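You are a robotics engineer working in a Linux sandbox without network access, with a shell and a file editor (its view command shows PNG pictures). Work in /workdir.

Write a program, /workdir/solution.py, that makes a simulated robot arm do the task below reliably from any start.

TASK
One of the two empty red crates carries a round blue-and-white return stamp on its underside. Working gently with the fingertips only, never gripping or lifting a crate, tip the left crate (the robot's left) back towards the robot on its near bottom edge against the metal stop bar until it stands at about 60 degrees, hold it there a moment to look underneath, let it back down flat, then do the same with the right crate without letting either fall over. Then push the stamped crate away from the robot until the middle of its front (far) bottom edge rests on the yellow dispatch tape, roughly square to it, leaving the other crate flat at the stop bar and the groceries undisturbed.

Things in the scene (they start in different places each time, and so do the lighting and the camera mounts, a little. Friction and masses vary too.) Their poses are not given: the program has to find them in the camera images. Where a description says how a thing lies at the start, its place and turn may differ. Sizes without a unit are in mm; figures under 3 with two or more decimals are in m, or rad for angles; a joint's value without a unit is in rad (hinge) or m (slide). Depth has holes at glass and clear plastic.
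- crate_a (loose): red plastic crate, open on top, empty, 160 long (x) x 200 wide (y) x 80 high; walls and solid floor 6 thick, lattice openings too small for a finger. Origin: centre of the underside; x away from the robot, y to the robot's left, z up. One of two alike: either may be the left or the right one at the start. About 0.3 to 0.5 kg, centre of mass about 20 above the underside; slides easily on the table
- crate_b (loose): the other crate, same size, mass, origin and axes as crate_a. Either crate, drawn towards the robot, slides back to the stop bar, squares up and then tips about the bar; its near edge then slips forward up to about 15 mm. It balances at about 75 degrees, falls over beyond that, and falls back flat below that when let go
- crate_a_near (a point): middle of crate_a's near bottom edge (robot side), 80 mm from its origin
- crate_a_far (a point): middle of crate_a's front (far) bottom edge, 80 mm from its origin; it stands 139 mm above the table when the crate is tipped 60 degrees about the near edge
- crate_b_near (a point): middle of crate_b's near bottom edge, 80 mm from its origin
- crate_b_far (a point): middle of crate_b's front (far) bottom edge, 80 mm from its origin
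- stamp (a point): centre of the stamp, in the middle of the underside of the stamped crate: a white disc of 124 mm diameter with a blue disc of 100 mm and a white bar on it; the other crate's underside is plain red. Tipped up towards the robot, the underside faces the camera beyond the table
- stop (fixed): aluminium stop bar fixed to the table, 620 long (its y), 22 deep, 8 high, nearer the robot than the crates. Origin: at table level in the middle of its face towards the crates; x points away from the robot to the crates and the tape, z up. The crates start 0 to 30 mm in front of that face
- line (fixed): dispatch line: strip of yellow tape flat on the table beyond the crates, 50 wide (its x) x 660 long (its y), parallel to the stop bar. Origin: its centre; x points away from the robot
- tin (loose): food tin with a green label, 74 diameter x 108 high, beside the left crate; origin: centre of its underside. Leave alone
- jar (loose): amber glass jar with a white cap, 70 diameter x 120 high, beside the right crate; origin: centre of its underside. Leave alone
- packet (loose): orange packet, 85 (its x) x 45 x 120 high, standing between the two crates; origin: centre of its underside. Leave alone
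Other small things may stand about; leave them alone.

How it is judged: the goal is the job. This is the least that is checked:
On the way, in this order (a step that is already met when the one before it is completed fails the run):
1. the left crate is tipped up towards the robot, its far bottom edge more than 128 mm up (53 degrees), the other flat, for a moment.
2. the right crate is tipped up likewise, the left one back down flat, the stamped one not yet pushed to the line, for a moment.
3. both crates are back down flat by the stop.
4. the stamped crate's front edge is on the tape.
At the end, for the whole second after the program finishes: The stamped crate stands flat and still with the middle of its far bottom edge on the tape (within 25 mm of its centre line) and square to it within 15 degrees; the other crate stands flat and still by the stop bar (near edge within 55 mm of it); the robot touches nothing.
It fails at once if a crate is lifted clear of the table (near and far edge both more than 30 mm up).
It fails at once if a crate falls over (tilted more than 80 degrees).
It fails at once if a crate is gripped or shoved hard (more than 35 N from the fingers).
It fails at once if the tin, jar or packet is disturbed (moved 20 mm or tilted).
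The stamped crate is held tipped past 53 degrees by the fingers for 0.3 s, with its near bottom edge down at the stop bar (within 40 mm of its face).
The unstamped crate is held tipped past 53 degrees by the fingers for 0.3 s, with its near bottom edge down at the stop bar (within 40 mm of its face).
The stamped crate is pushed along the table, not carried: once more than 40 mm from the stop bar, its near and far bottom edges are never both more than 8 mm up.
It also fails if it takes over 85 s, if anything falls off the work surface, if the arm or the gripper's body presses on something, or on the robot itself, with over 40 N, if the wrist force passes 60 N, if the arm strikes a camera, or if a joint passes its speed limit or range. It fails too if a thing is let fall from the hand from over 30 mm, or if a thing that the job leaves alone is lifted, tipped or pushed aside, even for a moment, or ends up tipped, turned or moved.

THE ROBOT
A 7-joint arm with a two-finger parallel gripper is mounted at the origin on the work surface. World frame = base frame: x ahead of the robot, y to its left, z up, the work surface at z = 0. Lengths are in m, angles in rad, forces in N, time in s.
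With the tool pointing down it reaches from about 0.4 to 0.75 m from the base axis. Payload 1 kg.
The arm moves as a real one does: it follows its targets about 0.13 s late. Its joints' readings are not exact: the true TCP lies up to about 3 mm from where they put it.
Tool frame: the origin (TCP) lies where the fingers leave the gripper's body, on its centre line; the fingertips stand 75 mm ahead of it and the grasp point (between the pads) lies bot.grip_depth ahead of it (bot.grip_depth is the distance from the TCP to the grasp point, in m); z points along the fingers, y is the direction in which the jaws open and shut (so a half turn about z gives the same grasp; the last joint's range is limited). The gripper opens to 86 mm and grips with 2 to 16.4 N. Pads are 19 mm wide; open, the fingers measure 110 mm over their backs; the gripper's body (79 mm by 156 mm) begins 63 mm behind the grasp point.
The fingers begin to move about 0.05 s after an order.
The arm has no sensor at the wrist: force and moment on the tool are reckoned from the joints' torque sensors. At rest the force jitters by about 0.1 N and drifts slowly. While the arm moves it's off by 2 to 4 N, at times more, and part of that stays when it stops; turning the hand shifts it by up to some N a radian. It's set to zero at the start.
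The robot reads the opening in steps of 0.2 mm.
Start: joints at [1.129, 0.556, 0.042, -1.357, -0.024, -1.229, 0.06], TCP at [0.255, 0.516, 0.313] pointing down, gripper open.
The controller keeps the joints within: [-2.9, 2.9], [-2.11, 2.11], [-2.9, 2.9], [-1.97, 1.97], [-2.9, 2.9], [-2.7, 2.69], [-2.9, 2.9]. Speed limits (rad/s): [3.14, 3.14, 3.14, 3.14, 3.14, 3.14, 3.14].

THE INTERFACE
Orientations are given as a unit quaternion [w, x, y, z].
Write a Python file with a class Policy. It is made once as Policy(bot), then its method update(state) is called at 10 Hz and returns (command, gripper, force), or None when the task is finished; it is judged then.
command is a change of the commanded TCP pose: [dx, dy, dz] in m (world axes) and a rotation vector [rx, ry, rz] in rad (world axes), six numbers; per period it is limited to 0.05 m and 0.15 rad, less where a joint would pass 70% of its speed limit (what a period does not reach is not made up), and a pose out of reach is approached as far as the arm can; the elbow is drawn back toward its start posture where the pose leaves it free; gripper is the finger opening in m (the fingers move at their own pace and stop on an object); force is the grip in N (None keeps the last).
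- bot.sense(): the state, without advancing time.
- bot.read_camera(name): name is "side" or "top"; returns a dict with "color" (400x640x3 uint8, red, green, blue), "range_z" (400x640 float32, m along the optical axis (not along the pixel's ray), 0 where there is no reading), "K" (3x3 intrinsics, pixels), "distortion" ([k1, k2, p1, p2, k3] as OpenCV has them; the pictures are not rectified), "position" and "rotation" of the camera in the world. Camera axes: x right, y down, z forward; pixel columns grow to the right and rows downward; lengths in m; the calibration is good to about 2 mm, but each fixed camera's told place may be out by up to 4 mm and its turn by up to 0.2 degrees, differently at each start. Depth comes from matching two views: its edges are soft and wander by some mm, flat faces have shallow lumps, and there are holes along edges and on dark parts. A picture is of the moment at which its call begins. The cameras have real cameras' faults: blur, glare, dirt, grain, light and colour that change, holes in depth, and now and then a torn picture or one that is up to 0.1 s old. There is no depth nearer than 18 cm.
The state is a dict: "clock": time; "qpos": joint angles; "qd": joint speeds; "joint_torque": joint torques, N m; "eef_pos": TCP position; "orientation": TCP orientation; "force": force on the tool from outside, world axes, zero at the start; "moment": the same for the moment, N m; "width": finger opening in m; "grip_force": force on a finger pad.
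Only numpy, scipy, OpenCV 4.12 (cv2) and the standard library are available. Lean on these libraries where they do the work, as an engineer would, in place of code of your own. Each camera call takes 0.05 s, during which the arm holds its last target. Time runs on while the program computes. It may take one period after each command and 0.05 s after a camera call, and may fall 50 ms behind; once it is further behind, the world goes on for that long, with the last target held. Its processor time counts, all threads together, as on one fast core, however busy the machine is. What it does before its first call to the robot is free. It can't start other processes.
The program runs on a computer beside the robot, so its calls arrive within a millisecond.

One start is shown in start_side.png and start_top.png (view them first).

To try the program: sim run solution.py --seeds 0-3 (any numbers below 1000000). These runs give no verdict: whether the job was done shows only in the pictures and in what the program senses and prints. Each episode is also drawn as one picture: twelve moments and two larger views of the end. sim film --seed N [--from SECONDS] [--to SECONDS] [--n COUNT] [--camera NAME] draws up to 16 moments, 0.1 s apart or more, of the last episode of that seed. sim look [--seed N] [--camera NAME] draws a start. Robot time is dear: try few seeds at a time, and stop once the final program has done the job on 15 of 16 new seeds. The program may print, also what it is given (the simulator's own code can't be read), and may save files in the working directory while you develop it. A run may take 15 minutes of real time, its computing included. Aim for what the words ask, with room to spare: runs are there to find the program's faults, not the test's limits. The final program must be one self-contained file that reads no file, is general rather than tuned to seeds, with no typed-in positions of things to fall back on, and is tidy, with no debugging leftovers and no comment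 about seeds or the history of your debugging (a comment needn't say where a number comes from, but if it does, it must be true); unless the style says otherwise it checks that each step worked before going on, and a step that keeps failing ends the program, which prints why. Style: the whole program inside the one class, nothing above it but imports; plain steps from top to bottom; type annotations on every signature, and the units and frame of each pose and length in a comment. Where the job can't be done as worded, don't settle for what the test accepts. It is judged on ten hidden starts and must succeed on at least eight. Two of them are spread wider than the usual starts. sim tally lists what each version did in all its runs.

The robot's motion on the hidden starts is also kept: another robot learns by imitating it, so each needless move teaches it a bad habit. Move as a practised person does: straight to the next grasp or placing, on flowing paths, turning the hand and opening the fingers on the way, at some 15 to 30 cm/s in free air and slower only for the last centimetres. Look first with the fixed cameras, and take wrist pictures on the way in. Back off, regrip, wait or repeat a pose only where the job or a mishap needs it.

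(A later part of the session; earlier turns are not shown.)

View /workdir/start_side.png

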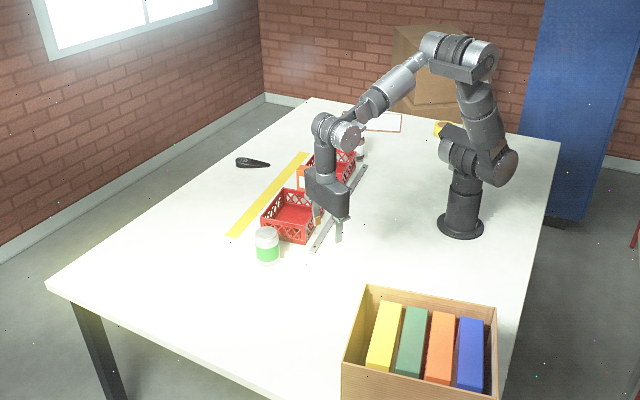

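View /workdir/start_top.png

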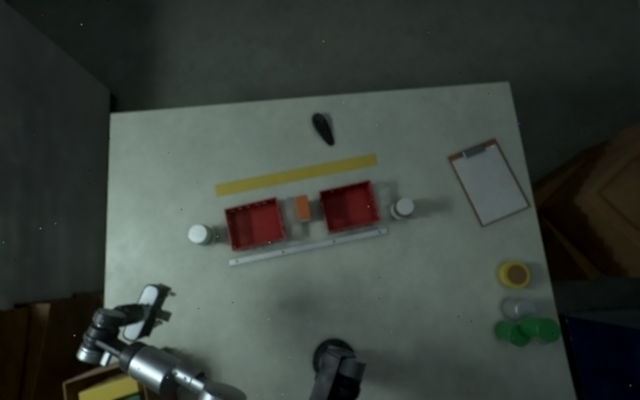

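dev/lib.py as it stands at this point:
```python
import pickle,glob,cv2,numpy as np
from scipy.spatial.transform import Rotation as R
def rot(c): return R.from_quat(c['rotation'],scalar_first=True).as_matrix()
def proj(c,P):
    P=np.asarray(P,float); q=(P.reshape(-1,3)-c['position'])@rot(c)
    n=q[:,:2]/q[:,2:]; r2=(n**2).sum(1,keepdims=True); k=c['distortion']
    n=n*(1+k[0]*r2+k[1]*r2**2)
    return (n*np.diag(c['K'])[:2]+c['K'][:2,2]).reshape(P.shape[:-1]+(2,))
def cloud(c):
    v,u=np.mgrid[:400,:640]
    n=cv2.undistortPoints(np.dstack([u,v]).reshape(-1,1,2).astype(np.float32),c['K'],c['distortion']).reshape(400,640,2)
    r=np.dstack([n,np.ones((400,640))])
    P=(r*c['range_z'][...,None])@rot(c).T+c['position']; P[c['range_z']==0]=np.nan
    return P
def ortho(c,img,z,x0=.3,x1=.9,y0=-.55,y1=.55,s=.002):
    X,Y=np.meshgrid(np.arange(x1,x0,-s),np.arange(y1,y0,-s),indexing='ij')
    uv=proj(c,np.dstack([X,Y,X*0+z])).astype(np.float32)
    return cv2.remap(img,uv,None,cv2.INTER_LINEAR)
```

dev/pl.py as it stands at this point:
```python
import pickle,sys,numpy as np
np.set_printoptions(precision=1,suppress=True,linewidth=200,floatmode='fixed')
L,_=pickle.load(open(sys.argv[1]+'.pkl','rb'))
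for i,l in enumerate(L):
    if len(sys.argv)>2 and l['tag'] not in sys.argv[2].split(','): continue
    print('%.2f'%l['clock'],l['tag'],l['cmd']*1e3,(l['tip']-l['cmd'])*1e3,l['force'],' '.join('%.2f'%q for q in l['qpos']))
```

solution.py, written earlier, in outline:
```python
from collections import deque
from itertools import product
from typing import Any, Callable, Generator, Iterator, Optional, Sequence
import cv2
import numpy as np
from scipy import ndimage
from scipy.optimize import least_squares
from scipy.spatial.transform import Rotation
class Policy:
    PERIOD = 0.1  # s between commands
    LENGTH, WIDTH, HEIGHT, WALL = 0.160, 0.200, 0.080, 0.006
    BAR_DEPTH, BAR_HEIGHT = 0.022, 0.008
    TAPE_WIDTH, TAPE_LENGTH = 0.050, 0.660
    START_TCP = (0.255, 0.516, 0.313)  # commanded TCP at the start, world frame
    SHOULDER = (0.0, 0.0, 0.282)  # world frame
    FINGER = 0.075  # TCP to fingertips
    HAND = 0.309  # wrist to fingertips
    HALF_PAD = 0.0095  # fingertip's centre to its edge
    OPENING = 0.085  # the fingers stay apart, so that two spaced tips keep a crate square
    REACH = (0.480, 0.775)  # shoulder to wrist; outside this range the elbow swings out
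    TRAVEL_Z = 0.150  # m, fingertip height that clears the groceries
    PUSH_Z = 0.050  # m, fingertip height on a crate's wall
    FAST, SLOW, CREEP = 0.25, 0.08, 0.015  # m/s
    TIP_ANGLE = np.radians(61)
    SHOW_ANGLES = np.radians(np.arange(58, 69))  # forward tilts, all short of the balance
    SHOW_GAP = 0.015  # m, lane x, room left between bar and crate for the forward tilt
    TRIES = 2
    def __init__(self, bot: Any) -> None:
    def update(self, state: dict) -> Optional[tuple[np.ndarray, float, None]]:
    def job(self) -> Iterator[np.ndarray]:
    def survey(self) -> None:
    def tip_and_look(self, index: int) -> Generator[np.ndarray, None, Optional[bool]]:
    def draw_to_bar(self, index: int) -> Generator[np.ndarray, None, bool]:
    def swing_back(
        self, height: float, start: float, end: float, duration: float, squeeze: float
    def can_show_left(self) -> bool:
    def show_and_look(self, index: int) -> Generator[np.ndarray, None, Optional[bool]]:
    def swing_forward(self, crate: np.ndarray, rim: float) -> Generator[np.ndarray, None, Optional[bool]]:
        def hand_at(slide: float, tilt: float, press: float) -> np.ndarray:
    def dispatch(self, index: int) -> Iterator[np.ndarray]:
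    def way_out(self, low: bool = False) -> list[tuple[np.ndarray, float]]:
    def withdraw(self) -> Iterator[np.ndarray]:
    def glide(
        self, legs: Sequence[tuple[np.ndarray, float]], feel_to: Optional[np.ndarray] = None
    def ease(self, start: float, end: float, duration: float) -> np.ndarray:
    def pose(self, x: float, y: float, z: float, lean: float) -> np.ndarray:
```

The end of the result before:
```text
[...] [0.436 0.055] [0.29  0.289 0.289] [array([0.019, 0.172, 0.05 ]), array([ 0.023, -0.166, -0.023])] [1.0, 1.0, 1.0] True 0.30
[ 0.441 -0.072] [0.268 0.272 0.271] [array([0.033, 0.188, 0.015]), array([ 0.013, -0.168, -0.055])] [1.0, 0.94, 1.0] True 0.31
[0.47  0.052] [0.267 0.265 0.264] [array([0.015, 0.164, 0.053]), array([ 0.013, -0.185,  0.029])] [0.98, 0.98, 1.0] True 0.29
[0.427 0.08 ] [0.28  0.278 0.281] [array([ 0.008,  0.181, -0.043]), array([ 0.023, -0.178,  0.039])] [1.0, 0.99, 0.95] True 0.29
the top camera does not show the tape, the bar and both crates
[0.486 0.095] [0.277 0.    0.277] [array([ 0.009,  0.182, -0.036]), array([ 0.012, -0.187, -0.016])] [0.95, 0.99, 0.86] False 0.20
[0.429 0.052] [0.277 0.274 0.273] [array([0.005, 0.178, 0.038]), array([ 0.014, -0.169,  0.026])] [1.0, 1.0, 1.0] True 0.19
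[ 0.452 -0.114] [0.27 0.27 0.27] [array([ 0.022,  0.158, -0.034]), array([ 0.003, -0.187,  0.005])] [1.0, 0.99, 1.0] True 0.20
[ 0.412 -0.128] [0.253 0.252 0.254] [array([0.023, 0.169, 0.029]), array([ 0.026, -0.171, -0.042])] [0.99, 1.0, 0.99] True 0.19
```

```bash
cd /workdir/dev; cat > o2.py <<'E'
exec(open('off.py').read().split('for f in')[0])
d=pickle.load(open(sorted(glob.glob('cap_*.pkl'))[22],'rb'))
p=P(Bot(d,1)); p.sup=[]; t=p.picture('top'); print(p.find_tape(t),p.origin,p.find_crates(t),p.crates,p.sup)
cv2.imwrite('t.png',np.hstack([c['color'][...,::-1] for c in d['top'][:2]]))
E
python3 o2.py
cat > h.py <<'E'
import sys,pickle,time; sys.path.insert(0,'/workdir')
import numpy as np, solution
np.set_printoptions(precision=3,suppress=True)
class Policy(solution.Policy):
    def __init__(s,bot): super().__init__(bot); s.log=[]; s.pics=[]; s.tag=''
    def update(s,st):
        r=super().update(st)
        g=s.steps; tag=[]
        while g is not None and hasattr(g,'gi_code'): tag.append(g.gi_code.co_name); g=g.gi_yieldfrom
        s.log.append(dict(st,cmd=s.hand[:3],lean=s.hand[3],tip=s.fingertips(),force=s.force(),tag=([t for t in tag if t!='glide'] or [''])[-1]))
        if r is None:
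            s.pics.append(('end',s.crates,s.bot.read_camera('top'),s.bot.read_camera('side')))
            n='/workdir/dev/r_%03d_%03d'%(s.origin[0]*1e3,s.origin[1]*1e3+500); print(n,s.origin,np.degrees(s.lane.as_rotvec()[2]),s.tape_x,s.crates,s.touch_x)
            pickle.dump((s.log,dict(pics=s.pics,origin=s.origin,lane=s.lane)),open(n+'.pkl','wb'))
        return r
    def picture(s,n):
        p=super().picture(n); s.last=p; return p
    def look_underneath(s,c):
        s.last=None; r=super().look_underneath(c)
        p=s.last or s.bot.read_camera('side')
        s.pics.append(('look',c,{k:p[k] for k in('color','K','distortion','position','rotation')},s.fingertips(),s.touch_x))
        print('%.1f'%s.state['clock'],'look',np.degrees(c[3]).round(),np.degrees(s.view_angle(c,'side')).round(1),r,s.fingertips(),s.force()); return r
E
cd ..; sim run dev/h.py --seeds 1-3
```

View /workdir/dev/t.png

```text
True [0.762 0.069 0.   ] False [array([-0.265, -0.188, -0.012,  0.   ])] [0.96, 1.0, 0.17]
seed 1: ran (37.73 s, 0.33 s of it while the program computed)
  peaks (forces smoothed over 0.04 s; joint_speed as a share of its limit): {'wrist_N': 18.38, 'joint_speed': 0.17}
  printed:
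    7.7 look -61.0 -35.7 None [0.055 0.182 0.163] [ 4.371 -3.276  7.905]
    16.0 look 68.0 8.0 True [0.248 0.183 0.038] [-3.54   0.45   0.221]
    27.5 look -61.0 -29.7 None [ 0.055 -0.181  0.163] [2.932 0.109 7.326]
    Done: the left crate has the stamp and is on the tape.
    /workdir/dev/r_426_630 [0.427 0.131 0.   ] 6.2031965017663735 0.26267251419963533 [array([ 0.101,  0.185, -0.025,  0.   ]), array([ 0.   , -0.179,  0.   ,  0.   ])] -0.0006485791919761674
seed 2: ran (38.03 s, 0.33 s of it while the program computed)
  peaks (forces smoothed over 0.04 s; joint_speed as a share of its limit): {'wrist_N': 16.61, 'joint_speed': 0.2}
  printed:
    8.1 look -61.0 -45.1 None [0.055 0.168 0.163] [ 3.335 -2.208  8.149]
    16.5 look 60.0 11.3 True [0.242 0.169 0.047] [-1.259  0.013  0.182]
    27.7 look -61.0 -38.3 None [ 0.055 -0.182  0.163] [3.476 0.207 7.688]
    Done: the left crate has the stamp and is on the tape.
    /workdir/dev/r_471_531 [0.471 0.032 0.   ] -5.6906772858886665 0.2759573017856859 [array([0.111, 0.162, 0.04 , 0.   ]), array([ 0.  , -0.18,  0.  ,  0.  ])] -0.00035932494312432284
seed 3: ran (36.22 s, 0.32 s of it while the program computed)
  peaks (forces smoothed over 0.04 s; joint_speed as a share of its limit): {'wrist_N': 19.31, 'joint_speed': 0.26}
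  printed:
    8.0 look -61.0 -36.7 None [0.056 0.18  0.163] [ 3.967 -2.936  7.512]
    16.3 look 68.0 11.1 False [0.249 0.183 0.038] [-0.649 -0.459  2.328]
    27.7 look -61.0 -31.0 None [ 0.056 -0.176  0.163] [ 2.983 -0.806  6.974]
    Done: the right crate has the stamp and is on the tape.
    /workdir/dev/r_434_465 [ 0.435 -0.035  0.   ] 1.086803492251564 0.25752541094521686 [array([0.   , 0.183, 0.   , 0.   ]), array([ 0.099, -0.176,  0.029,  0.   ])] 0.00030943756503068465
seed 1 drawn, picture: /workdir/pics/film_31_1.png
seed 2 drawn, picture: /workdir/pics/film_31_2.png
seed 3 drawn, picture: /workdir/pics/film_31_3.png
3 run
```

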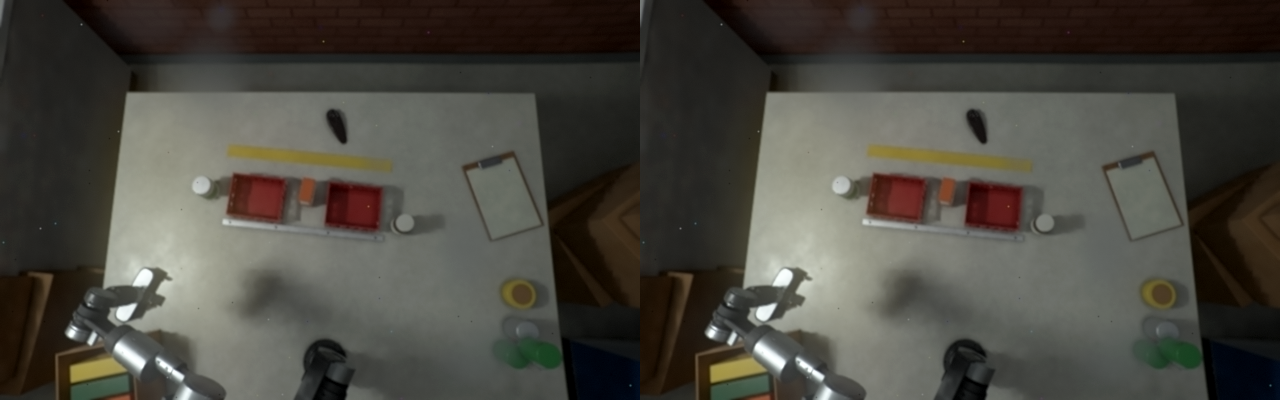

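```bash
cd /workdir/dev; cat > rv.py <<'E'
import sys; sys.path.insert(0,'/workdir')
from lib import *
from solution import Policy
np.set_printoptions(precision=3,suppress=True)
class Bot:
    def read_camera(s,n): return s.c
def load(f):
    L,D=pickle.load(open(f,'rb')); p=Policy(Bot()); p.origin=D['origin']; p.lane=D['lane']; return p,L,D['pics']
def crop(p,pic,pose,k=3,h=50):
    uv=p.project(pic,p.crate_corners(pose)); m=uv.mean(0).astype(int)-h
    v=cv2.resize(pic['color'][m[1]:m[1]+2*h,m[0]:m[0]+2*h,::-1],None,fx=k,fy=k,interpolation=cv2.INTER_CUBIC)
    for u in uv: cv2.circle(v,tuple(int(round(x)) for x in(u-m+.5)*k-.5),1,(0,255,0),-1)
    return v
if __name__=='__main__':
  rows=[]
  for f in sys.argv[1:]:
    p,L,pics=load(f); row=[]; print(f)
    for e in pics:
        if e[0]=='look':
            p.bot.c=e[2]; pic=p.picture('side'); c=e[1]
            q,sup=p.fit_outline(pic,'red',lambda q:p.crate_corners(np.r_[q[0],q[1],0,q[2]]),c[[0,1,3]])
            print('  look',np.degrees(c[3]).round(),'->',np.degrees(q[2]).round(1),q[:2]-c[:2],round(sup,2)); row.append(crop(p,pic,np.r_[q[:2],0,q[2]]))
        else:
            for c in e[1]:
                p.bot.c=e[2]; pic=p.picture('top')
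                q,sup=p.fit_outline(pic,'red',lambda q:p.crate_corners(np.r_[q,0]),c[:3]); print('  end top',q,round(sup,2))
                p.bot.c=e[3]; pic=p.picture('side')
                q,sup=p.fit_outline(pic,'red',lambda q:p.crate_corners(np.r_[q,0]),c[:3]); print('  end side',q,round(sup,2)); row.append(crop(p,pic,np.r_[q,0]))
    rows.append(np.hstack(row[:5]))
  cv2.imwrite('t.png',np.vstack(rows))
E
python3 rv.py r_*.pkl; python3 pl.py r_426_630 | cut -c1-95 | sed -n '30,235p'
```

View /workdir/dev/t.png

View /workdir/pics/film_31_3.png

```text
r_426_630.pkl
  look -61.0 -> -61.8 [-0.003 -0.011] 0.8
  look 68.0 -> 66.9 [-0.006 -0.008] 0.65
  look -61.0 -> -61.7 [-0.003  0.   ] 0.97
  end top [ 0.102  0.186 -0.029] 0.56
  end side [0.097 0.178 0.001] 0.82
  end top [ 0.001 -0.173 -0.006] 0.94
  end side [-0.002 -0.177 -0.006] 0.76
r_434_465.pkl
  look -61.0 -> -61.7 [ 0.004 -0.005] 0.88
  look 68.0 -> 67.6 [ 0.001 -0.002] 0.65
  look -61.0 -> -62.2 [ 0.005 -0.011] 0.94
  end top [ 0.002  0.194 -0.013] 0.91
  end side [ 0.007  0.184 -0.018] 0.62
  end top [ 0.098 -0.176  0.021] 0.55
  end side [ 0.102 -0.182 -0.011] 0.76
r_471_531.pkl
  look -61.0 -> -62.3 [ 0.003 -0.004] 0.87
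  look 60.0 -> 60.0 [-0.    -0.002] 0.72
  look -61.0 -> -62.4 [ 0.003 -0.005] 0.97
  end top [0.11  0.163 0.02 ] 0.58
  end side [ 0.118  0.169 -0.011] 0.91
  end top [ 0.002 -0.181  0.004] 0.94
  end side [ 0.006 -0.182 -0.037] 0.72
3.33 draw_to_bar [183.7 183.5  50.0] [ 7.7 -3.0 -5.5] [-1.2  0.1 -0.3] 0.52 1.02 0.03 -1.03 -0.
3.42 draw_to_bar [180.2 183.5  50.0] [ 8.8 -4.0 -3.0] [-0.3  0.5 -0.3] 0.52 1.01 0.03 -1.05 -0.
3.52 draw_to_bar [177.8 183.5  50.0] [ 7.4 -2.8 -0.5] [ 1.6  0.1 -0.5] 0.52 1.00 0.03 -1.07 -0.
3.62 draw_to_bar [176.1 183.5  50.0] [ 5.6 -1.3  0.0] [ 1.6 -0.7 -1.8] 0.53 0.99 0.03 -1.09 -0.
3.73 draw_to_bar [174.6 183.5  50.0] [ 4.0 -1.0  0.2] [ 1.1 -0.2 -2.1] 0.53 0.98 0.03 -1.10 -0.
3.83 draw_to_bar [173.1 183.5  50.0] [ 3.4 -0.9  0.3] [ 0.8  0.5 -3.0] 0.53 0.98 0.03 -1.11 -0.
3.92 draw_to_bar [171.6 183.5  50.0] [ 3.2 -0.7  0.3] [ 1.2 -0.4 -0.4] 0.53 0.97 0.03 -1.12 -0.
4.03 draw_to_bar [170.1 183.5  50.0] [ 3.1 -0.6  0.4] [-0.5 -0.6 -1.0] 0.53 0.97 0.04 -1.12 -0.
4.12 draw_to_bar [168.6 183.5  50.0] [ 3.0 -0.4  0.4] [ 0.7 -0.6 -1.8] 0.53 0.97 0.04 -1.13 -0.
4.22 draw_to_bar [167.1 183.5  50.0] [ 3.1 -0.3  0.4] [ 1.1 -0.6 -2.0] 0.53 0.96 0.04 -1.14 -0.
4.33 draw_to_bar [165.6 183.5  50.0] [4.3 0.2 0.6] [ 1.8  0.2 -2.1] 0.53 0.96 0.04 -1.14 -0.01 
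4.42 draw_to_bar [164.1 183.5  50.0] [5.5 0.2 1.3] [ 2.9 -0.4 -2.2] 0.53 0.96 0.04 -1.15 -0.02 
4.53 swing_back [166.2 183.5  51.3] [3.2 0.1 0.7] [ 5.3 -0.2 -2.2] 0.53 0.95 0.04 -1.16 -0.02 -
4.62 swing_back [165.4 183.5  53.3] [ 3.7  0.2 -0.5] [ 5.3 -0.7 -1.1] 0.53 0.95 0.05 -1.16 -0.0
4.72 swing_back [164.3 183.5  56.7] [ 4.9  0.3 -4.0] [ 5.9 -1.3 -1.3] 0.53 0.95 0.05 -1.16 -0.0
4.83 swing_back [162.7 183.5  61.4] [ 6.0  0.2 -7.3] [ 7.7 -1.1  0.0] 0.53 0.95 0.05 -1.16 -0.0
4.92 swing_back [160.5 183.5  67.2] [ 7.2  0.3 -9.9] [ 7.3 -1.9 -0.6] 0.53 0.94 0.06 -1.16 -0.0
5.03 swing_back [157.6 183.5  73.9] [  8.5   0.3 -12.1] [ 8.4 -1.2 -0.1] 0.52 0.94 0.06 -1.16 -
5.12 swing_back [153.9 183.5  81.4] [ 10.1   0.3 -14.1] [ 8.7 -0.7  1.3] 0.52 0.93 0.06 -1.15 -
5.22 swing_back [149.4 183.5  89.5] [ 11.8   0.2 -15.6] [ 8.3 -0.1  0.6] 0.52 0.92 0.07 -1.15 -
5.33 swing_back [144.0 183.5  97.8] [ 13.7   0.2 -16.5] [ 7.3 -0.0  1.4] 0.52 0.91 0.07 -1.15 -
5.42 swing_back [137.8 183.5 106.1] [ 15.6   0.2 -16.8] [ 6.5 -1.0  1.1] 0.52 0.90 0.08 -1.15 -
5.53 swing_back [130.8 183.5 114.2] [ 17.3   0.2 -16.6] [ 7.3 -0.2  2.0] 0.51 0.89 0.08 -1.15 -
5.62 swing_back [123.1 183.5 121.9] [ 18.9   0.2 -15.5] [ 4.2 -1.1  1.5] 0.51 0.87 0.09 -1.15 -
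5.72 swing_back [114.9 183.5 128.9] [ 20.1   0.3 -14.1] [ 4.8 -1.3  1.7] 0.51 0.86 0.09 -1.15 -
5.83 swing_back [106.5 183.5 135.2] [ 20.9   0.3 -12.5] [ 5.0 -1.4  1.6] 0.51 0.85 0.10 -1.16 -
5.92 swing_back [ 98.1 183.5 140.7] [ 21.4   0.4 -10.6] [4.2 0.4 2.6] 0.51 0.83 0.10 -1.16 -0.0
6.03 swing_back [ 90.0 183.5 145.3] [21.1  0.3 -8.6] [ 6.1 -1.3  3.6] 0.51 0.82 0.10 -1.18 0.00
6.12 swing_back [ 82.3 183.5 149.1] [20.6  0.1 -6.6] [4.9 0.3 4.0] 0.51 0.80 0.11 -1.19 0.01 -1
6.22 swing_back [ 75.3 183.5 152.1] [19.5 -0.2 -4.7] [4.6 1.1 4.8] 0.51 0.79 0.11 -1.20 0.02 -1
6.33 swing_back [ 69.2 183.5 154.4] [17.9 -0.7 -2.9] [4.2 1.4 5.1] 0.51 0.78 0.11 -1.21 0.02 -1
6.42 swing_back [ 64.0 183.5 156.1] [15.9 -1.1 -1.2] [4.9 1.5 5.7] 0.51 0.77 0.11 -1.22 0.03 -1
6.53 swing_back [ 60.0 183.5 157.3] [13.5 -1.4  0.2] [ 5.3 -0.5  6.5] 0.52 0.76 0.11 -1.24 0.03
6.62 swing_back [ 57.1 183.5 158.1] [10.9 -1.6  1.3] [ 5.0 -0.1  7.6] 0.52 0.75 0.11 -1.25 0.04
6.72 swing_back [ 55.4 183.5 158.6] [ 8.2 -1.7  2.3] [ 4.3 -0.5  7.0] 0.52 0.74 0.11 -1.25 0.04
6.83 swing_back [ 54.8 183.5 158.8] [ 5.5 -1.8  3.0] [4.2 0.8 7.3] 0.52 0.74 0.12 -1.26 0.04 -1
6.92 swing_back [ 54.8 183.5 158.8] [ 3.5 -1.9  3.6] [5.1 0.3 6.8] 0.52 0.74 0.12 -1.26 0.04 -1
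7.03 swing_back [ 54.8 183.5 158.9] [ 2.4 -1.8  3.7] [ 5.3 -0.4  7.8] 0.52 0.74 0.12 -1.26 0.04
7.12 swing_back [ 54.8 183.5 158.9] [ 2.0 -1.8  3.7] [ 4.9 -1.2  7.9] 0.52 0.74 0.12 -1.27 0.04
7.22 swing_back [ 54.8 183.5 159.0] [ 1.7 -1.8  3.7] [ 4.7 -1.8  7.6] 0.52 0.74 0.12 -1.27 0.04
7.33 swing_back [ 54.9 183.5 159.1] [ 1.5 -1.8  3.7] [ 4.3 -2.0  7.8] 0.52 0.73 0.12 -1.27 0.04
7.42 swing_back [ 54.9 183.5 159.2] [ 1.2 -1.7  3.7] [ 3.7 -2.6  7.9] 0.52 0.73 0.12 -1.27 0.04
7.53 swing_back [ 54.9 183.5 159.2] [ 1.0 -1.7  3.7] [ 3.3 -2.6  7.7] 0.52 0.73 0.12 -1.27 0.04
7.62 swing_back [ 54.9 183.5 159.3] [ 0.6 -1.5  3.7] [ 3.9 -2.6  7.5] 0.52 0.73 0.12 -1.27 0.04
7.72 swing_back [ 55.5 183.5 159.2] [-0.1 -1.5  3.8] [ 4.4 -3.3  7.9] 0.52 0.73 0.12 -1.27 0.04
7.88 swing_back [ 57.3 183.5 158.9] [-2.3 -1.3  4.2] [ 4.2 -3.7  8.1] 0.52 0.73 0.12 -1.27 0.04
7.97 swing_back [ 60.3 183.5 158.2] [-5.2 -1.2  4.9] [ 4.2 -4.1  8.2] 0.52 0.73 0.12 -1.27 0.04
8.07 swing_back [ 64.5 183.5 157.0] [-9.1 -1.3  5.9] [ 3.7 -2.9  8.5] 0.52 0.73 0.12 -1.27 0.04
8.18 swing_back [ 69.9 183.5 155.3] [-14.0  -1.3   7.6] [ 3.0 -2.6  6.9] 0.51 0.73 0.13 -1.27 0
8.28 swing_back [ 76.1 183.5 152.7] [-17.7  -1.1   9.8] [-0.8 -3.4  4.3] 0.51 0.74 0.13 -1.26 0
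8.38 swing_back [ 83.3 183.5 149.5] [-17.0   0.0  10.6] [ 1.0 -1.7  6.7] 0.51 0.75 0.13 -1.25 0
8.47 swing_back [ 91.2 183.5 145.5] [-16.8   0.1  11.6] [ 2.4 -0.8  7.2] 0.51 0.76 0.13 -1.24 0
8.57 swing_back [ 99.5 183.5 140.6] [-17.7   0.3  13.4] [ 2.5 -1.7  5.7] 0.51 0.77 0.13 -1.22 0
8.68 swing_back [108.0 183.5 134.8] [-18.1   0.3  15.3] [ 2.6 -1.8  6.0] 0.50 0.78 0.13 -1.21 0
8.78 swing_back [116.5 183.5 128.1] [-17.9   0.4  17.2] [3.6 0.0 5.2] 0.50 0.79 0.13 -1.20 -0.0
8.88 swing_back [124.7 183.5 120.6] [-17.3   0.4  18.9] [ 3.3 -0.8  5.4] 0.50 0.80 0.13 -1.19 -
8.97 swing_back [132.3 183.5 112.5] [-16.2   0.4  20.3] [4.1 0.4 4.9] 0.50 0.82 0.13 -1.18 -0.0
9.07 swing_back [139.3 183.5 104.0] [-14.2   0.4  20.9] [ 5.2 -2.1  4.2] 0.49 0.83 0.13 -1.17 -
9.18 swing_back [145.6 183.5  95.3] [-12.6   0.6  21.5] [ 6.1 -1.5  4.4] 0.49 0.85 0.13 -1.16 -
9.28 swing_back [150.9 183.5  86.7] [-10.5   0.8  21.6] [ 5.2 -0.8  2.3] 0.49 0.86 0.13 -1.16 -
9.38 swing_back [155.3 183.5  78.4] [-8.5  1.1 21.1] [ 6.0 -3.8  3.2] 0.49 0.88 0.13 -1.16 -0.0
9.47 swing_back [158.9 183.5  70.6] [-6.4  1.3 20.2] [ 7.0 -2.8  2.8] 0.49 0.89 0.13 -1.16 -0.0
9.57 swing_back [161.7 183.5  63.6] [-4.5  1.5 18.8] [ 6.1 -1.3  2.4] 0.49 0.90 0.13 -1.16 -0.0
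9.68 swing_back [163.7 183.5  57.6] [-2.7  1.8 17.1] [ 5.1 -1.8  0.2] 0.49 0.91 0.12 -1.16 -0.0
9.78 swing_back [165.0 183.5  52.7] [-0.8  1.9 14.7] [ 1.8 -1.7  0.7] 0.49 0.92 0.12 -1.16 -0.0
9.88 swing_back [165.8 183.5  49.1] [ 0.9  1.9 11.9] [ 3.0 -0.7 -0.8] 0.49 0.93 0.12 -1.17 -0.0
9.97 swing_back [166.2 183.5  46.9] [2.1 1.9 9.0] [ 3.7 -1.6 -1.1] 0.49 0.94 0.12 -1.17 -0.07 -
10.07 swing_back [166.3 183.5  46.1] [3.2 1.9 6.0] [ 5.3 -1.6  0.4] 0.49 0.94 0.11 -1.18 -0.07 
10.18 show_and_look [166.9 183.5  46.5] [3.0 2.0 4.3] [0.3 0.0 3.8] 0.49 0.94 0.11 -1.18 -0.08 
10.28 show_and_look [169.2 183.5  47.8] [0.7 1.9 2.4] [0.0 0.3 4.7] 0.50 0.94 0.11 -1.18 -0.08 
10.38 show_and_look [173.3 183.5  51.0] [-3.5  1.7 -1.4] [0.3 0.9 2.0] 0.50 0.94 0.11 -1.18 -0.
10.47 show_and_look [177.7 183.5  56.7] [-7.8  1.5 -7.9] [ 0.8  1.9 -0.2] 0.50 0.94 0.11 -1.18 
10.57 show_and_look [180.2 183.5  65.4] [-10.4   1.4 -16.5] [-0.4  1.2 -5.3] 0.50 0.95 0.11 -1.
10.68 show_and_look [180.6 183.5  76.1] [-10.6   0.4 -23.3] [-4.2 -0.7 -6.2] 0.49 0.96 0.12 -1.
10.78 show_and_look [179.2 183.5  86.3] [ -6.0  -0.8 -24.9] [-4.8 -0.5  0.0] 0.48 0.96 0.13 -1.
10.88 show_and_look [175.8 183.5  93.4] [ -1.9  -1.1 -24.6] [0.0 0.0 0.0] 0.48 0.96 0.13 -1.09 
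10.97 show_and_look [170.1 183.5  96.3] [  1.9  -1.5 -21.1] [0.0 0.4 0.8] 0.48 0.95 0.14 -1.07 
11.07 show_and_look [163.6 183.5  96.2] [  7.6  -1.8 -12.0] [0.0 0.2 0.0] 0.47 0.94 0.14 -1.06 
11.18 show_and_look [158.7 183.5  94.7] [12.6 -0.3 -1.1] [0.8 0.2 1.4] 0.47 0.93 0.15 -1.07 -0.
11.28 show_and_look [156.4 183.5  92.4] [ 9.2 -0.6  4.1] [-0.3 -1.3  0.0] 0.47 0.91 0.14 -1.09 
11.38 show_and_look [155.8 183.5  89.7] [3.5 0.0 5.1] [ 1.0 -0.3  0.2] 0.48 0.90 0.14 -1.11 -0.
11.47 show_and_look [155.8 183.5  87.3] [0.6 0.5 5.8] [-0.1 -1.4  0.5] 0.48 0.90 0.14 -1.13 -0.
11.57 show_and_look [155.8 183.5  85.4] [-0.1 -0.5  5.4] [-0.3  0.0 -0.4] 0.48 0.90 0.14 -1.13 
11.68 show_and_look [155.8 183.5  83.8] [ 0.3 -0.4  6.3] [-0.9 -0.4 -0.4] 0.48 0.90 0.13 -1.14 
11.78 show_and_look [155.8 183.5  82.3] [0.5 0.1 7.1] [-1.4  0.2 -1.1] 0.48 0.90 0.13 -1.14 -0.
11.88 show_and_look [155.8 183.5  80.8] [0.9 0.2 7.8] [-1.3 -0.8 -0.2] 0.48 0.90 0.13 -1.14 -0.
11.97 show_and_look [155.8 183.5  79.3] [0.2 0.0 6.2] [-1.1 -0.4  0.8] 0.48 0.91 0.13 -1.14 -0.
12.07 show_and_look [155.8 183.5  77.8] [-0.3 -0.1  4.9] [-0.9 -0.5  1.0] 0.48 0.91 0.13 -1.14 
12.18 swing_forward [156.8 183.5  79.7] [-1.2 -0.1  2.5] [-2.4 -0.2  6.0] 0.48 0.91 0.13 -1.14 
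12.28 swing_forward [159.6 183.5  79.7] [-3.9 -0.1  2.4] [-3.2 -0.3  9.9] 0.48 0.91 0.13 -1.14 
12.38 swing_forward [163.3 183.5  79.7] [-7.7 -0.1  2.4] [-3.3 -0.2 10.6] 0.48 0.91 0.13 -1.14 
12.47 swing_forward [167.1 183.5  79.7] [-11.4  -0.1   2.3] [-4.7 -0.2 12.2] 0.48 0.91 0.13 -1.
12.57 swing_forward [169.8 183.5  79.7] [-11.9   0.3   2.4] [-6.0  0.9 12.0] 0.48 0.92 0.13 -1.
12.68 swing_forward [170.8 183.5  79.7] [-8.8  0.3  2.4] [-5.5  1.6 12.2] 0.48 0.93 0.14 -1.11 
12.78 swing_forward [170.8 183.5  78.9] [-6.0  0.3  3.1] [-6.6  0.5 11.2] 0.48 0.93 0.14 -1.09 
12.88 swing_forward [170.8 183.5  77.4] [-4.6  0.4  4.7] [-5.9  0.6 11.3] 0.48 0.94 0.14 -1.09 
12.97 swing_forward [170.8 183.5  76.6] [-4.2  0.4  5.4] [-5.7 -0.0 12.7] 0.48 0.94 0.14 -1.09 
13.07 swing_forward [171.2 183.5  76.4] [-4.5  0.4  5.5] [-6.3  0.3 15.4] 0.48 0.94 0.14 -1.09 
13.18 swing_forward [172.2 183.5  76.4] [-5.4  0.4  5.6] [-6.5 -0.2 16.6] 0.48 0.94 0.14 -1.09 
13.28 swing_forward [173.9 183.5  76.3] [-6.7  0.4  5.6] [-6.5 -0.2 17.1] 0.48 0.94 0.14 -1.08 
13.38 swing_forward [176.3 183.5  76.3] [-7.3  0.4  5.7] [-6.1 -0.6 17.6] 0.48 0.94 0.14 -1.08 
13.47 swing_forward [179.3 183.5  76.2] [-8.1  0.4  5.8] [-5.5  0.6 17.4] 0.48 0.94 0.14 -1.07 
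13.57 swing_forward [182.8 183.5  75.8] [-9.3  0.4  6.0] [-6.1 -0.5 16.2] 0.47 0.95 0.14 -1.06 
13.68 swing_forward [186.8 183.5  75.2] [-10.0   0.4   6.3] [-4.8 -0.0 15.9] 0.47 0.95 0.15 -1.
13.78 swing_forward [191.3 183.5  75.2] [-10.7   0.3   6.0] [-3.6  0.3 13.7] 0.47 0.96 0.15 -1.
13.88 swing_forward [196.1 183.5  75.0] [-11.1   0.3   5.5] [-3.7  1.0 13.3] 0.47 0.97 0.15 -1.
13.97 swing_forward [201.2 183.5  74.4] [-11.8   0.3   5.2] [-3.4  0.6 12.8] 0.46 0.98 0.16 -1.
14.07 swing_forward [206.3 183.5  73.4] [-12.6   0.3   5.2] [-3.5  1.0 11.0] 0.46 0.99 0.16 -0.
14.18 swing_forward [211.5 183.5  71.9] [-13.1   0.3   5.2] [-2.5  0.5  9.3] 0.46 1.00 0.17 -0.
14.28 swing_forward [216.6 183.5  69.7] [-13.4   0.3   5.6] [-4.0  0.6  7.9] 0.45 1.02 0.18 -0.
14.38 swing_forward [221.5 183.5  67.1] [-13.4   0.2   6.0] [-3.7  0.2  5.9] 0.45 1.03 0.18 -0.
14.47 swing_forward [226.1 183.5  64.3] [-13.1   0.2   6.3] [-2.9  0.2  5.2] 0.45 1.04 0.19 -0.
14.57 swing_forward [230.3 183.5  61.1] [-12.5   0.2   6.4] [-1.7  0.6  4.8] 0.44 1.06 0.19 -0.
14.68 swing_forward [234.1 183.5  57.6] [-11.9   0.2   6.6] [-1.7  0.5  4.1] 0.44 1.07 0.20 -0.
14.78 swing_forward [237.4 183.5  54.2] [-10.9   0.3   6.7] [-2.7 -0.2  2.7] 0.44 1.09 0.21 -0.
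14.88 swing_forward [240.3 183.5  50.8] [-9.6  0.2  6.1] [-2.7  1.0  1.9] 0.43 1.10 0.22 -0.79 
14.97 swing_forward [242.7 183.5  47.7] [-8.4  0.2  5.7] [-2.5 -0.3  1.7] 0.43 1.12 0.22 -0.77 
15.07 swing_forward [244.6 183.5  44.7] [-6.6  0.1  5.7] [-2.2 -0.2  1.5] 0.43 1.13 0.23 -0.75 
15.18 swing_forward [246.2 183.5  42.2] [-5.0 -0.2  5.7] [-2.4 -0.1  1.4] 0.43 1.14 0.23 -0.73 
15.28 swing_forward [247.3 183.5  40.1] [-3.8 -0.3  5.0] [-2.9  1.1 -0.2] 0.42 1.15 0.23 -0.72 
15.38 swing_forward [248.1 183.5  38.6] [-2.9 -0.4  4.0] [-2.0 -0.1  1.3] 0.42 1.16 0.24 -0.71 
15.47 swing_forward [248.6 183.5  37.7] [-2.0 -0.4  2.9] [-2.0 -0.3  1.4] 0.42 1.16 0.24 -0.71 
15.57 swing_forward [248.8 183.5  37.4] [-1.2 -0.5  1.7] [-2.4 -0.1  0.3] 0.42 1.17 0.24 -0.70 
15.68 swing_forward [248.8 183.5  37.4] [-0.7 -0.5  0.8] [-2.7 -0.0  0.6] 0.42 1.17 0.24 -0.70 
15.78 swing_forward [248.8 183.5  37.4] [-0.4 -0.5  0.4] [-2.9  0.5  0.1] 0.42 1.17 0.24 -0.70 
15.88 swing_forward [248.8 183.5  37.4] [-0.4 -0.6  0.5] [-3.3  0.3  0.2] 0.42 1.17 0.24 -0.70 
15.97 swing_forward [248.8 183.5  37.4] [-0.4 -0.5  0.5] [-3.5  0.5  0.2] 0.42 1.17 0.24 -0.70 
16.12 swing_forward [248.6 183.5  37.7] [-0.2 -0.5  0.2] [-3.7  0.2  0.5] 0.42 1.17 0.24 -0.70 
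16.23 swing_forward [248.1 183.5  38.6] [ 0.3 -0.5 -0.8] [-3.9  0.2  0.6] 0.42 1.17 0.24 -0.70 
16.32 swing_forward [247.3 183.5  40.1] [ 1.1 -0.5 -2.3] [-3.6  0.2  0.6] 0.42 1.17 0.24 -0.70 
16.43 swing_forward [246.2 183.5  42.2] [ 2.3 -0.5 -4.4] [-3.6 -0.2  0.4] 0.42 1.17 0.24 -0.70 
16.52 swing_forward [244.6 183.5  44.7] [ 3.6 -0.6 -7.1] [-2.1  0.9  0.8] 0.42 1.17 0.24 -0.70 
16.62 swing_forward [242.7 183.5  47.7] [ 3.7 -0.9 -8.5] [-1.2  1.2  1.2] 0.42 1.16 0.24 -0.71 
16.73 swing_forward [240.3 183.5  50.8] [ 4.0 -0.7 -7.7] [-2.2 -0.5  1.3] 0.42 1.15 0.24 -0.72 
16.82 swing_forward [237.4 183.5  54.2] [ 4.8 -0.7 -7.6] [-2.3 -0.4  0.1] 0.42 1.14 0.24 -0.73 
16.93 swing_forward [234.1 183.5  57.6] [ 5.9 -0.9 -7.5] [-2.2  0.5  0.1] 0.42 1.13 0.24 -0.74 
17.02 swing_forward [230.3 183.5  61.1] [ 7.4 -1.3 -7.2] [-2.2 -0.0  1.4] 0.42 1.12 0.23 -0.76 
17.12 swing_forward [226.1 183.5  64.3] [ 8.1 -1.2 -6.7] [-2.6  1.4  1.5] 0.43 1.11 0.23 -0.78 
17.23 swing_forward [221.5 183.5  67.1] [ 9.0 -1.2 -6.0] [-2.3  1.7  1.0] 0.43 1.09 0.22 -0.80 
17.32 swing_forward [216.6 183.5  69.7] [ 9.8 -1.1 -5.2] [-1.9  0.1  0.7] 0.43 1.08 0.22 -0.82 
17.43 swing_forward [211.5 183.5  71.9] [10.5 -1.0 -4.2] [-2.2 -0.4  2.5] 0.43 1.07 0.21 -0.84 
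17.52 swing_forward [206.3 183.5  73.4] [11.1 -0.9 -2.9] [-2.5 -1.0  3.2] 0.44 1.05 0.20 -0.87 
17.62 swing_forward [201.2 183.5  74.4] [11.4 -0.9 -1.4] [-2.7  0.2  4.0] 0.44 1.04 0.20 -0.89 
17.73 swing_forward [196.1 183.5  75.0] [11.6 -0.9  0.1] [-1.5  1.0  5.5] 0.44 1.02 0.19 -0.92 
17.82 swing_forward [191.3 183.5  75.2] [11.5 -0.9  1.7] [-1.8  0.7  7.3] 0.44 1.01 0.19 -0.94 
17.93 swing_forward [186.8 183.5  75.2] [11.1 -0.9  3.1] [-2.9 -0.8  8.3] 0.45 1.00 0.18 -0.96 
18.02 swing_forward [182.8 183.5  75.6] [10.5 -0.9  3.8] [-3.3 -0.3  9.5] 0.45 0.98 0.18 -0.99 
18.12 swing_forward [179.3 183.5  75.8] [ 9.6 -0.9  4.5] [-3.0 -2.1 11.7] 0.45 0.97 0.17 -1.01 
18.23 swing_forward [176.3 183.5  75.9] [ 8.1 -0.9  5.1] [-4.8 -2.6 12.4] 0.46 0.96 0.17 -1.03 
18.32 swing_forward [173.9 183.5  75.8] [ 6.4 -0.9  5.5] [-4.9 -2.0 13.0] 0.46 0.96 0.16 -1.04 
18.43 swing_forward [172.2 183.5  75.7] [ 4.8 -0.9  5.7] [-5.5 -0.9 12.9] 0.46 0.95 0.16 -1.06 
18.52 swing_forward [171.2 183.5  75.7] [ 3.0 -0.9  5.9] [-5.6 -0.8 13.5] 0.47 0.94 0.16 -1.07 
18.62 swing_forward [170.8 183.5  75.6] [ 1.3 -0.9  5.9] [-5.4 -1.6 13.0] 0.47 0.94 0.16 -1.08 
18.73 swing_forward [170.8 183.5  76.5] [ 0.6 -0.9  5.0] [-4.1 -2.0 12.7] 0.47 0.94 0.15 -1.08 
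18.82 swing_forward [170.8 183.5  78.3] [ 0.6 -0.9  3.2] [-3.3 -1.8 12.3] 0.47 0.94 0.15 -1.08 
18.93 swing_forward [170.8 183.5  79.2] [ 0.5 -0.9  2.3] [-3.1 -1.9 10.6] 0.47 0.94 0.15 -1.08 
19.02 swing_forward [169.8 183.5  79.2] [ 1.5 -0.9  2.4] [-3.0 -2.3  8.0] 0.47 0.94 0.15 -1.08 
19.12 swing_forward [167.1 183.5  79.2] [ 4.3 -0.9  2.5] [-2.7 -2.5  5.9] 0.47 0.94 0.15 -1.08 
19.23 swing_forward [163.3 183.5  79.2] [ 8.0 -0.9  2.5] [-0.1 -1.6  4.9] 0.47 0.93 0.15 -1.09 
19.32 swing_forward [159.6 183.5  79.2] [11.6 -0.9  2.6] [ 2.5 -1.1  3.0] 0.47 0.93 0.15 -1.10 
19.43 swing_forward [156.8 183.5  79.2] [10.1 -1.2  2.6] [ 1.3 -0.7  4.5] 0.47 0.92 0.15 -1.11 
19.52 swing_forward [156.8 183.5  79.2] [ 6.0 -0.5  2.5] [ 1.3 -1.4  3.9] 0.48 0.92 0.14 -1.13 
19.62 swing_forward [156.8 183.5  79.2] [ 3.5 -0.1  2.6] [ 1.8 -0.3  3.7] 0.48 0.91 0.14 -1.14 
19.73 draw_to_bar [157.4 183.5  79.6] [ 2.8 -0.1  2.2] [0.5 1.4 0.4] 0.48 0.91 0.14 -1.14 -0.08
19.82 draw_to_bar [159.5 183.5  81.2] [ 0.7 -0.1  0.6] [0.8 0.4 0.5] 0.48 0.91 0.14 -1.14 -0.08
19.93 draw_to_bar [163.4 183.5  85.4] [-3.2 -0.1 -3.6] [0.4 0.0 0.0] 0.48 0.91 0.14 -1.14 -0.08
20.02 draw_to_bar [167.5 183.5  94.1] [ -9.5  -0.4 -12.0] [-1.5  0.4 -3.1] 0.48 0.91 0.14 -1.14
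20.12 draw_to_bar [170.0 183.5 108.3] [-13.1   0.1 -22.9] [-3.7  0.5 -5.5] 0.48 0.91 0.14 -1.12
20.23 draw_to_bar [170.9 181.8 125.0] [ -7.4   3.1 -29.9] [-2.7 -0.5 -1.6] 0.48 0.91 0.15 -1.09
20.32 draw_to_bar [171.7 174.8 139.2] [ -5.9   8.4 -36.6] [ 0.0  0.0 -1.9] 0.47 0.91 0.15 -1.07
20.43 draw_to_bar [173.2 159.7 147.1] [ -6.6  22.0 -30.9] [ 0.4  0.0 -1.3] 0.47 0.90 0.16 -1.05
20.52 draw_to_bar [175.4 138.1 149.7] [ -6.3  38.8 -17.1] [0.5 0.7 2.2] 0.46 0.88 0.16 -1.05 -0
20.62 draw_to_bar [177.8 113.6 150.0] [-3.8 51.1 -4.9] [-0.2 -0.4  0.6] 0.44 0.86 0.16 -1.05 -0
20.73 draw_to_bar [180.3  88.7 150.0] [-4.5 55.3  0.6] [-1.3  0.2  0.1] 0.41 0.84 0.16 -1.07 -0
20.82 draw_to_bar [182.7  63.8 150.0] [-4.8 55.0  1.0] [-1.1  0.3 -0.5] 0.38 0.83 0.15 -1.10 -0
20.93 draw_to_bar [185.2  38.9 150.0] [-4.5 54.3  1.5] [0.1 0.5 0.6] 0.35 0.82 0.14 -1.12 -0.08
21.02 draw_to_bar [187.7  14.1 150.0] [-4.6 54.6  1.6] [-0.0 -0.3  0.1] 0.31 0.81 0.13 -1.14 -0
21.12 draw_to_bar [190.1 -10.8 150.0] [-4.6 54.6  1.6] [ 0.2 -0.2 -0.8] 0.28 0.80 0.13 -1.16 -0
21.23 draw_to_bar [192.6 -35.7 150.0] [-4.5 54.4  1.7] [-0.2  0.1  0.0] 0.24 0.79 0.12 -1.17 -0
21.32 draw_to_bar [195.1 -60.6 150.0] [-4.6 54.6  1.7] [ 0.2 -0.4 -0.2] 0.21 0.79 0.12 -1.18 -0
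21.43 draw_to_bar [197.5 -85.4 150.0] [-4.7 54.9  1.7] [-0.0  0.2 -0.2] 0.17 0.79 0.11 -1.18 -0
21.52 draw_to_bar [ 200.0 -110.3  150.0] [-4.8 55.3  1.6] [ 1.7 -0.2  0.3] 0.13 0.79 0.11 -1.18
21.62 draw_to_bar [ 202.4 -134.7  149.6] [-6.2 55.3  2.1] [-1.0 -0.8 -0.9] 0.09 0.79 0.11 -1.18
21.73 draw_to_bar [ 204.5 -155.9  147.0] [-7.3 51.9  5.5] [ 0.0  0.3 -0.4] 0.06 0.79 0.11 -1.18
21.82 draw_to_bar [ 206.0 -170.4  139.5] [-4.9 41.5 15.4] [0.0 0.3 1.8] 0.02 0.79 0.11 -1.17 -0
21.93 draw_to_bar [ 206.6 -177.0  126.3] [-4.2 25.4 26.1] [-1.4 -0.7  0.0] -0.01 0.80 0.11 -1.1
22.02 draw_to_bar [ 206.8 -178.6  109.7] [-1.7 10.5 35.1] [ 1.8 -0.3  1.0] -0.04 0.81 0.11 -1.1
22.12 draw_to_bar [ 206.8 -178.6   93.5] [ 1.0  3.1 38.1] [-0.0 -0.5  0.0] -0.05 0.83 0.11 -1.1
22.23 draw_to_bar [ 206.8 -178.6   80.0] [ 2.2  1.0 35.8] [ 1.0 -0.3  0.9] -0.05 0.85 0.11 -1.1
22.32 draw_to_bar [ 206.8 -178.6   69.6] [ 1.4  1.7 28.6] [ 0.1  1.1 -0.1] -0.05 0.87 0.10 -1.1
22.43 draw_to_bar [ 206.5 -178.6   61.5] [ 1.2  0.4 22.6] [-0.7  0.6 -0.4] -0.05 0.89 0.10 -1.1
22.52 draw_to_bar [ 205.3 -178.6   55.4] [ 1.6 -0.7 17.3] [-0.2  0.0  1.7] -0.05 0.90 0.10 -1.2
22.62 draw_to_bar [ 202.6 -178.6   51.7] [ 3.9 -0.5 12.2] [-0.4  0.2  0.0] -0.05 0.91 0.10 -1.2
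22.73 draw_to_bar [ 198.5 -178.6   50.3] [ 6.5 -1.5  7.0] [1.6 0.0 0.0] -0.05 0.92 0.10 -1.22 -
22.82 draw_to_bar [ 193.7 -178.6   50.0] [ 8.7 -2.2  3.1] [ 1.6 -0.5  0.2] -0.05 0.92 0.09 -1.2
22.93 draw_to_bar [ 188.7 -178.6   50.0] [ 9.4 -2.8 -1.1] [0.1 0.8 0.0] -0.05 0.92 0.09 -1.24 -
23.02 draw_to_bar [ 184.2 -178.6   50.0] [ 7.2 -1.4 -4.7] [-1.8  0.8 -0.9] -0.05 0.91 0.09 -1.2
23.12 draw_to_bar [ 180.5 -178.6   50.0] [ 8.0 -1.0 -2.2] [-0.5 -1.0 -0.7] -0.04 0.90 0.08 -1.2
23.23 draw_to_bar [ 178.0 -178.6   50.0] [ 7.2 -0.9 -0.6] [ 2.2 -0.2 -1.0] -0.04 0.89 0.08 -1.3
23.32 draw_to_bar [ 176.3 -178.6   50.0] [ 4.7 -0.7  0.0] [-0.7 -0.3 -0.7] -0.04 0.88 0.07 -1.3
23.43 draw_to_bar [ 174.8 -178.6   50.0] [ 3.6 -0.5  0.3] [ 0.8  0.2 -0.6] -0.04 0.88 0.07 -1.3
23.52 draw_to_bar [ 173.3 -178.6   50.0] [ 3.2 -0.5  0.4] [ 0.4  0.9 -0.5] -0.04 0.88 0.07 -1.3
23.62 draw_to_bar [ 171.8 -178.6   50.0] [ 3.1 -0.4  0.4] [ 0.5  0.4 -0.3] -0.04 0.87 0.07 -1.3
23.73 draw_to_bar [ 170.3 -178.6   50.0] [ 3.1 -0.3  0.4] [ 0.4  0.4 -0.7] -0.04 0.87 0.07 -1.3
23.82 draw_to_bar [ 168.8 -178.6   50.0] [ 3.0 -0.3  0.4] [ 1.7 -0.7 -0.3] -0.04 0.87 0.07 -1.3
23.93 draw_to_bar [ 167.3 -178.6   50.0] [ 2.9 -0.3  0.4] [ 0.9  0.3 -1.1] -0.04 0.87 0.07 -1.3
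```

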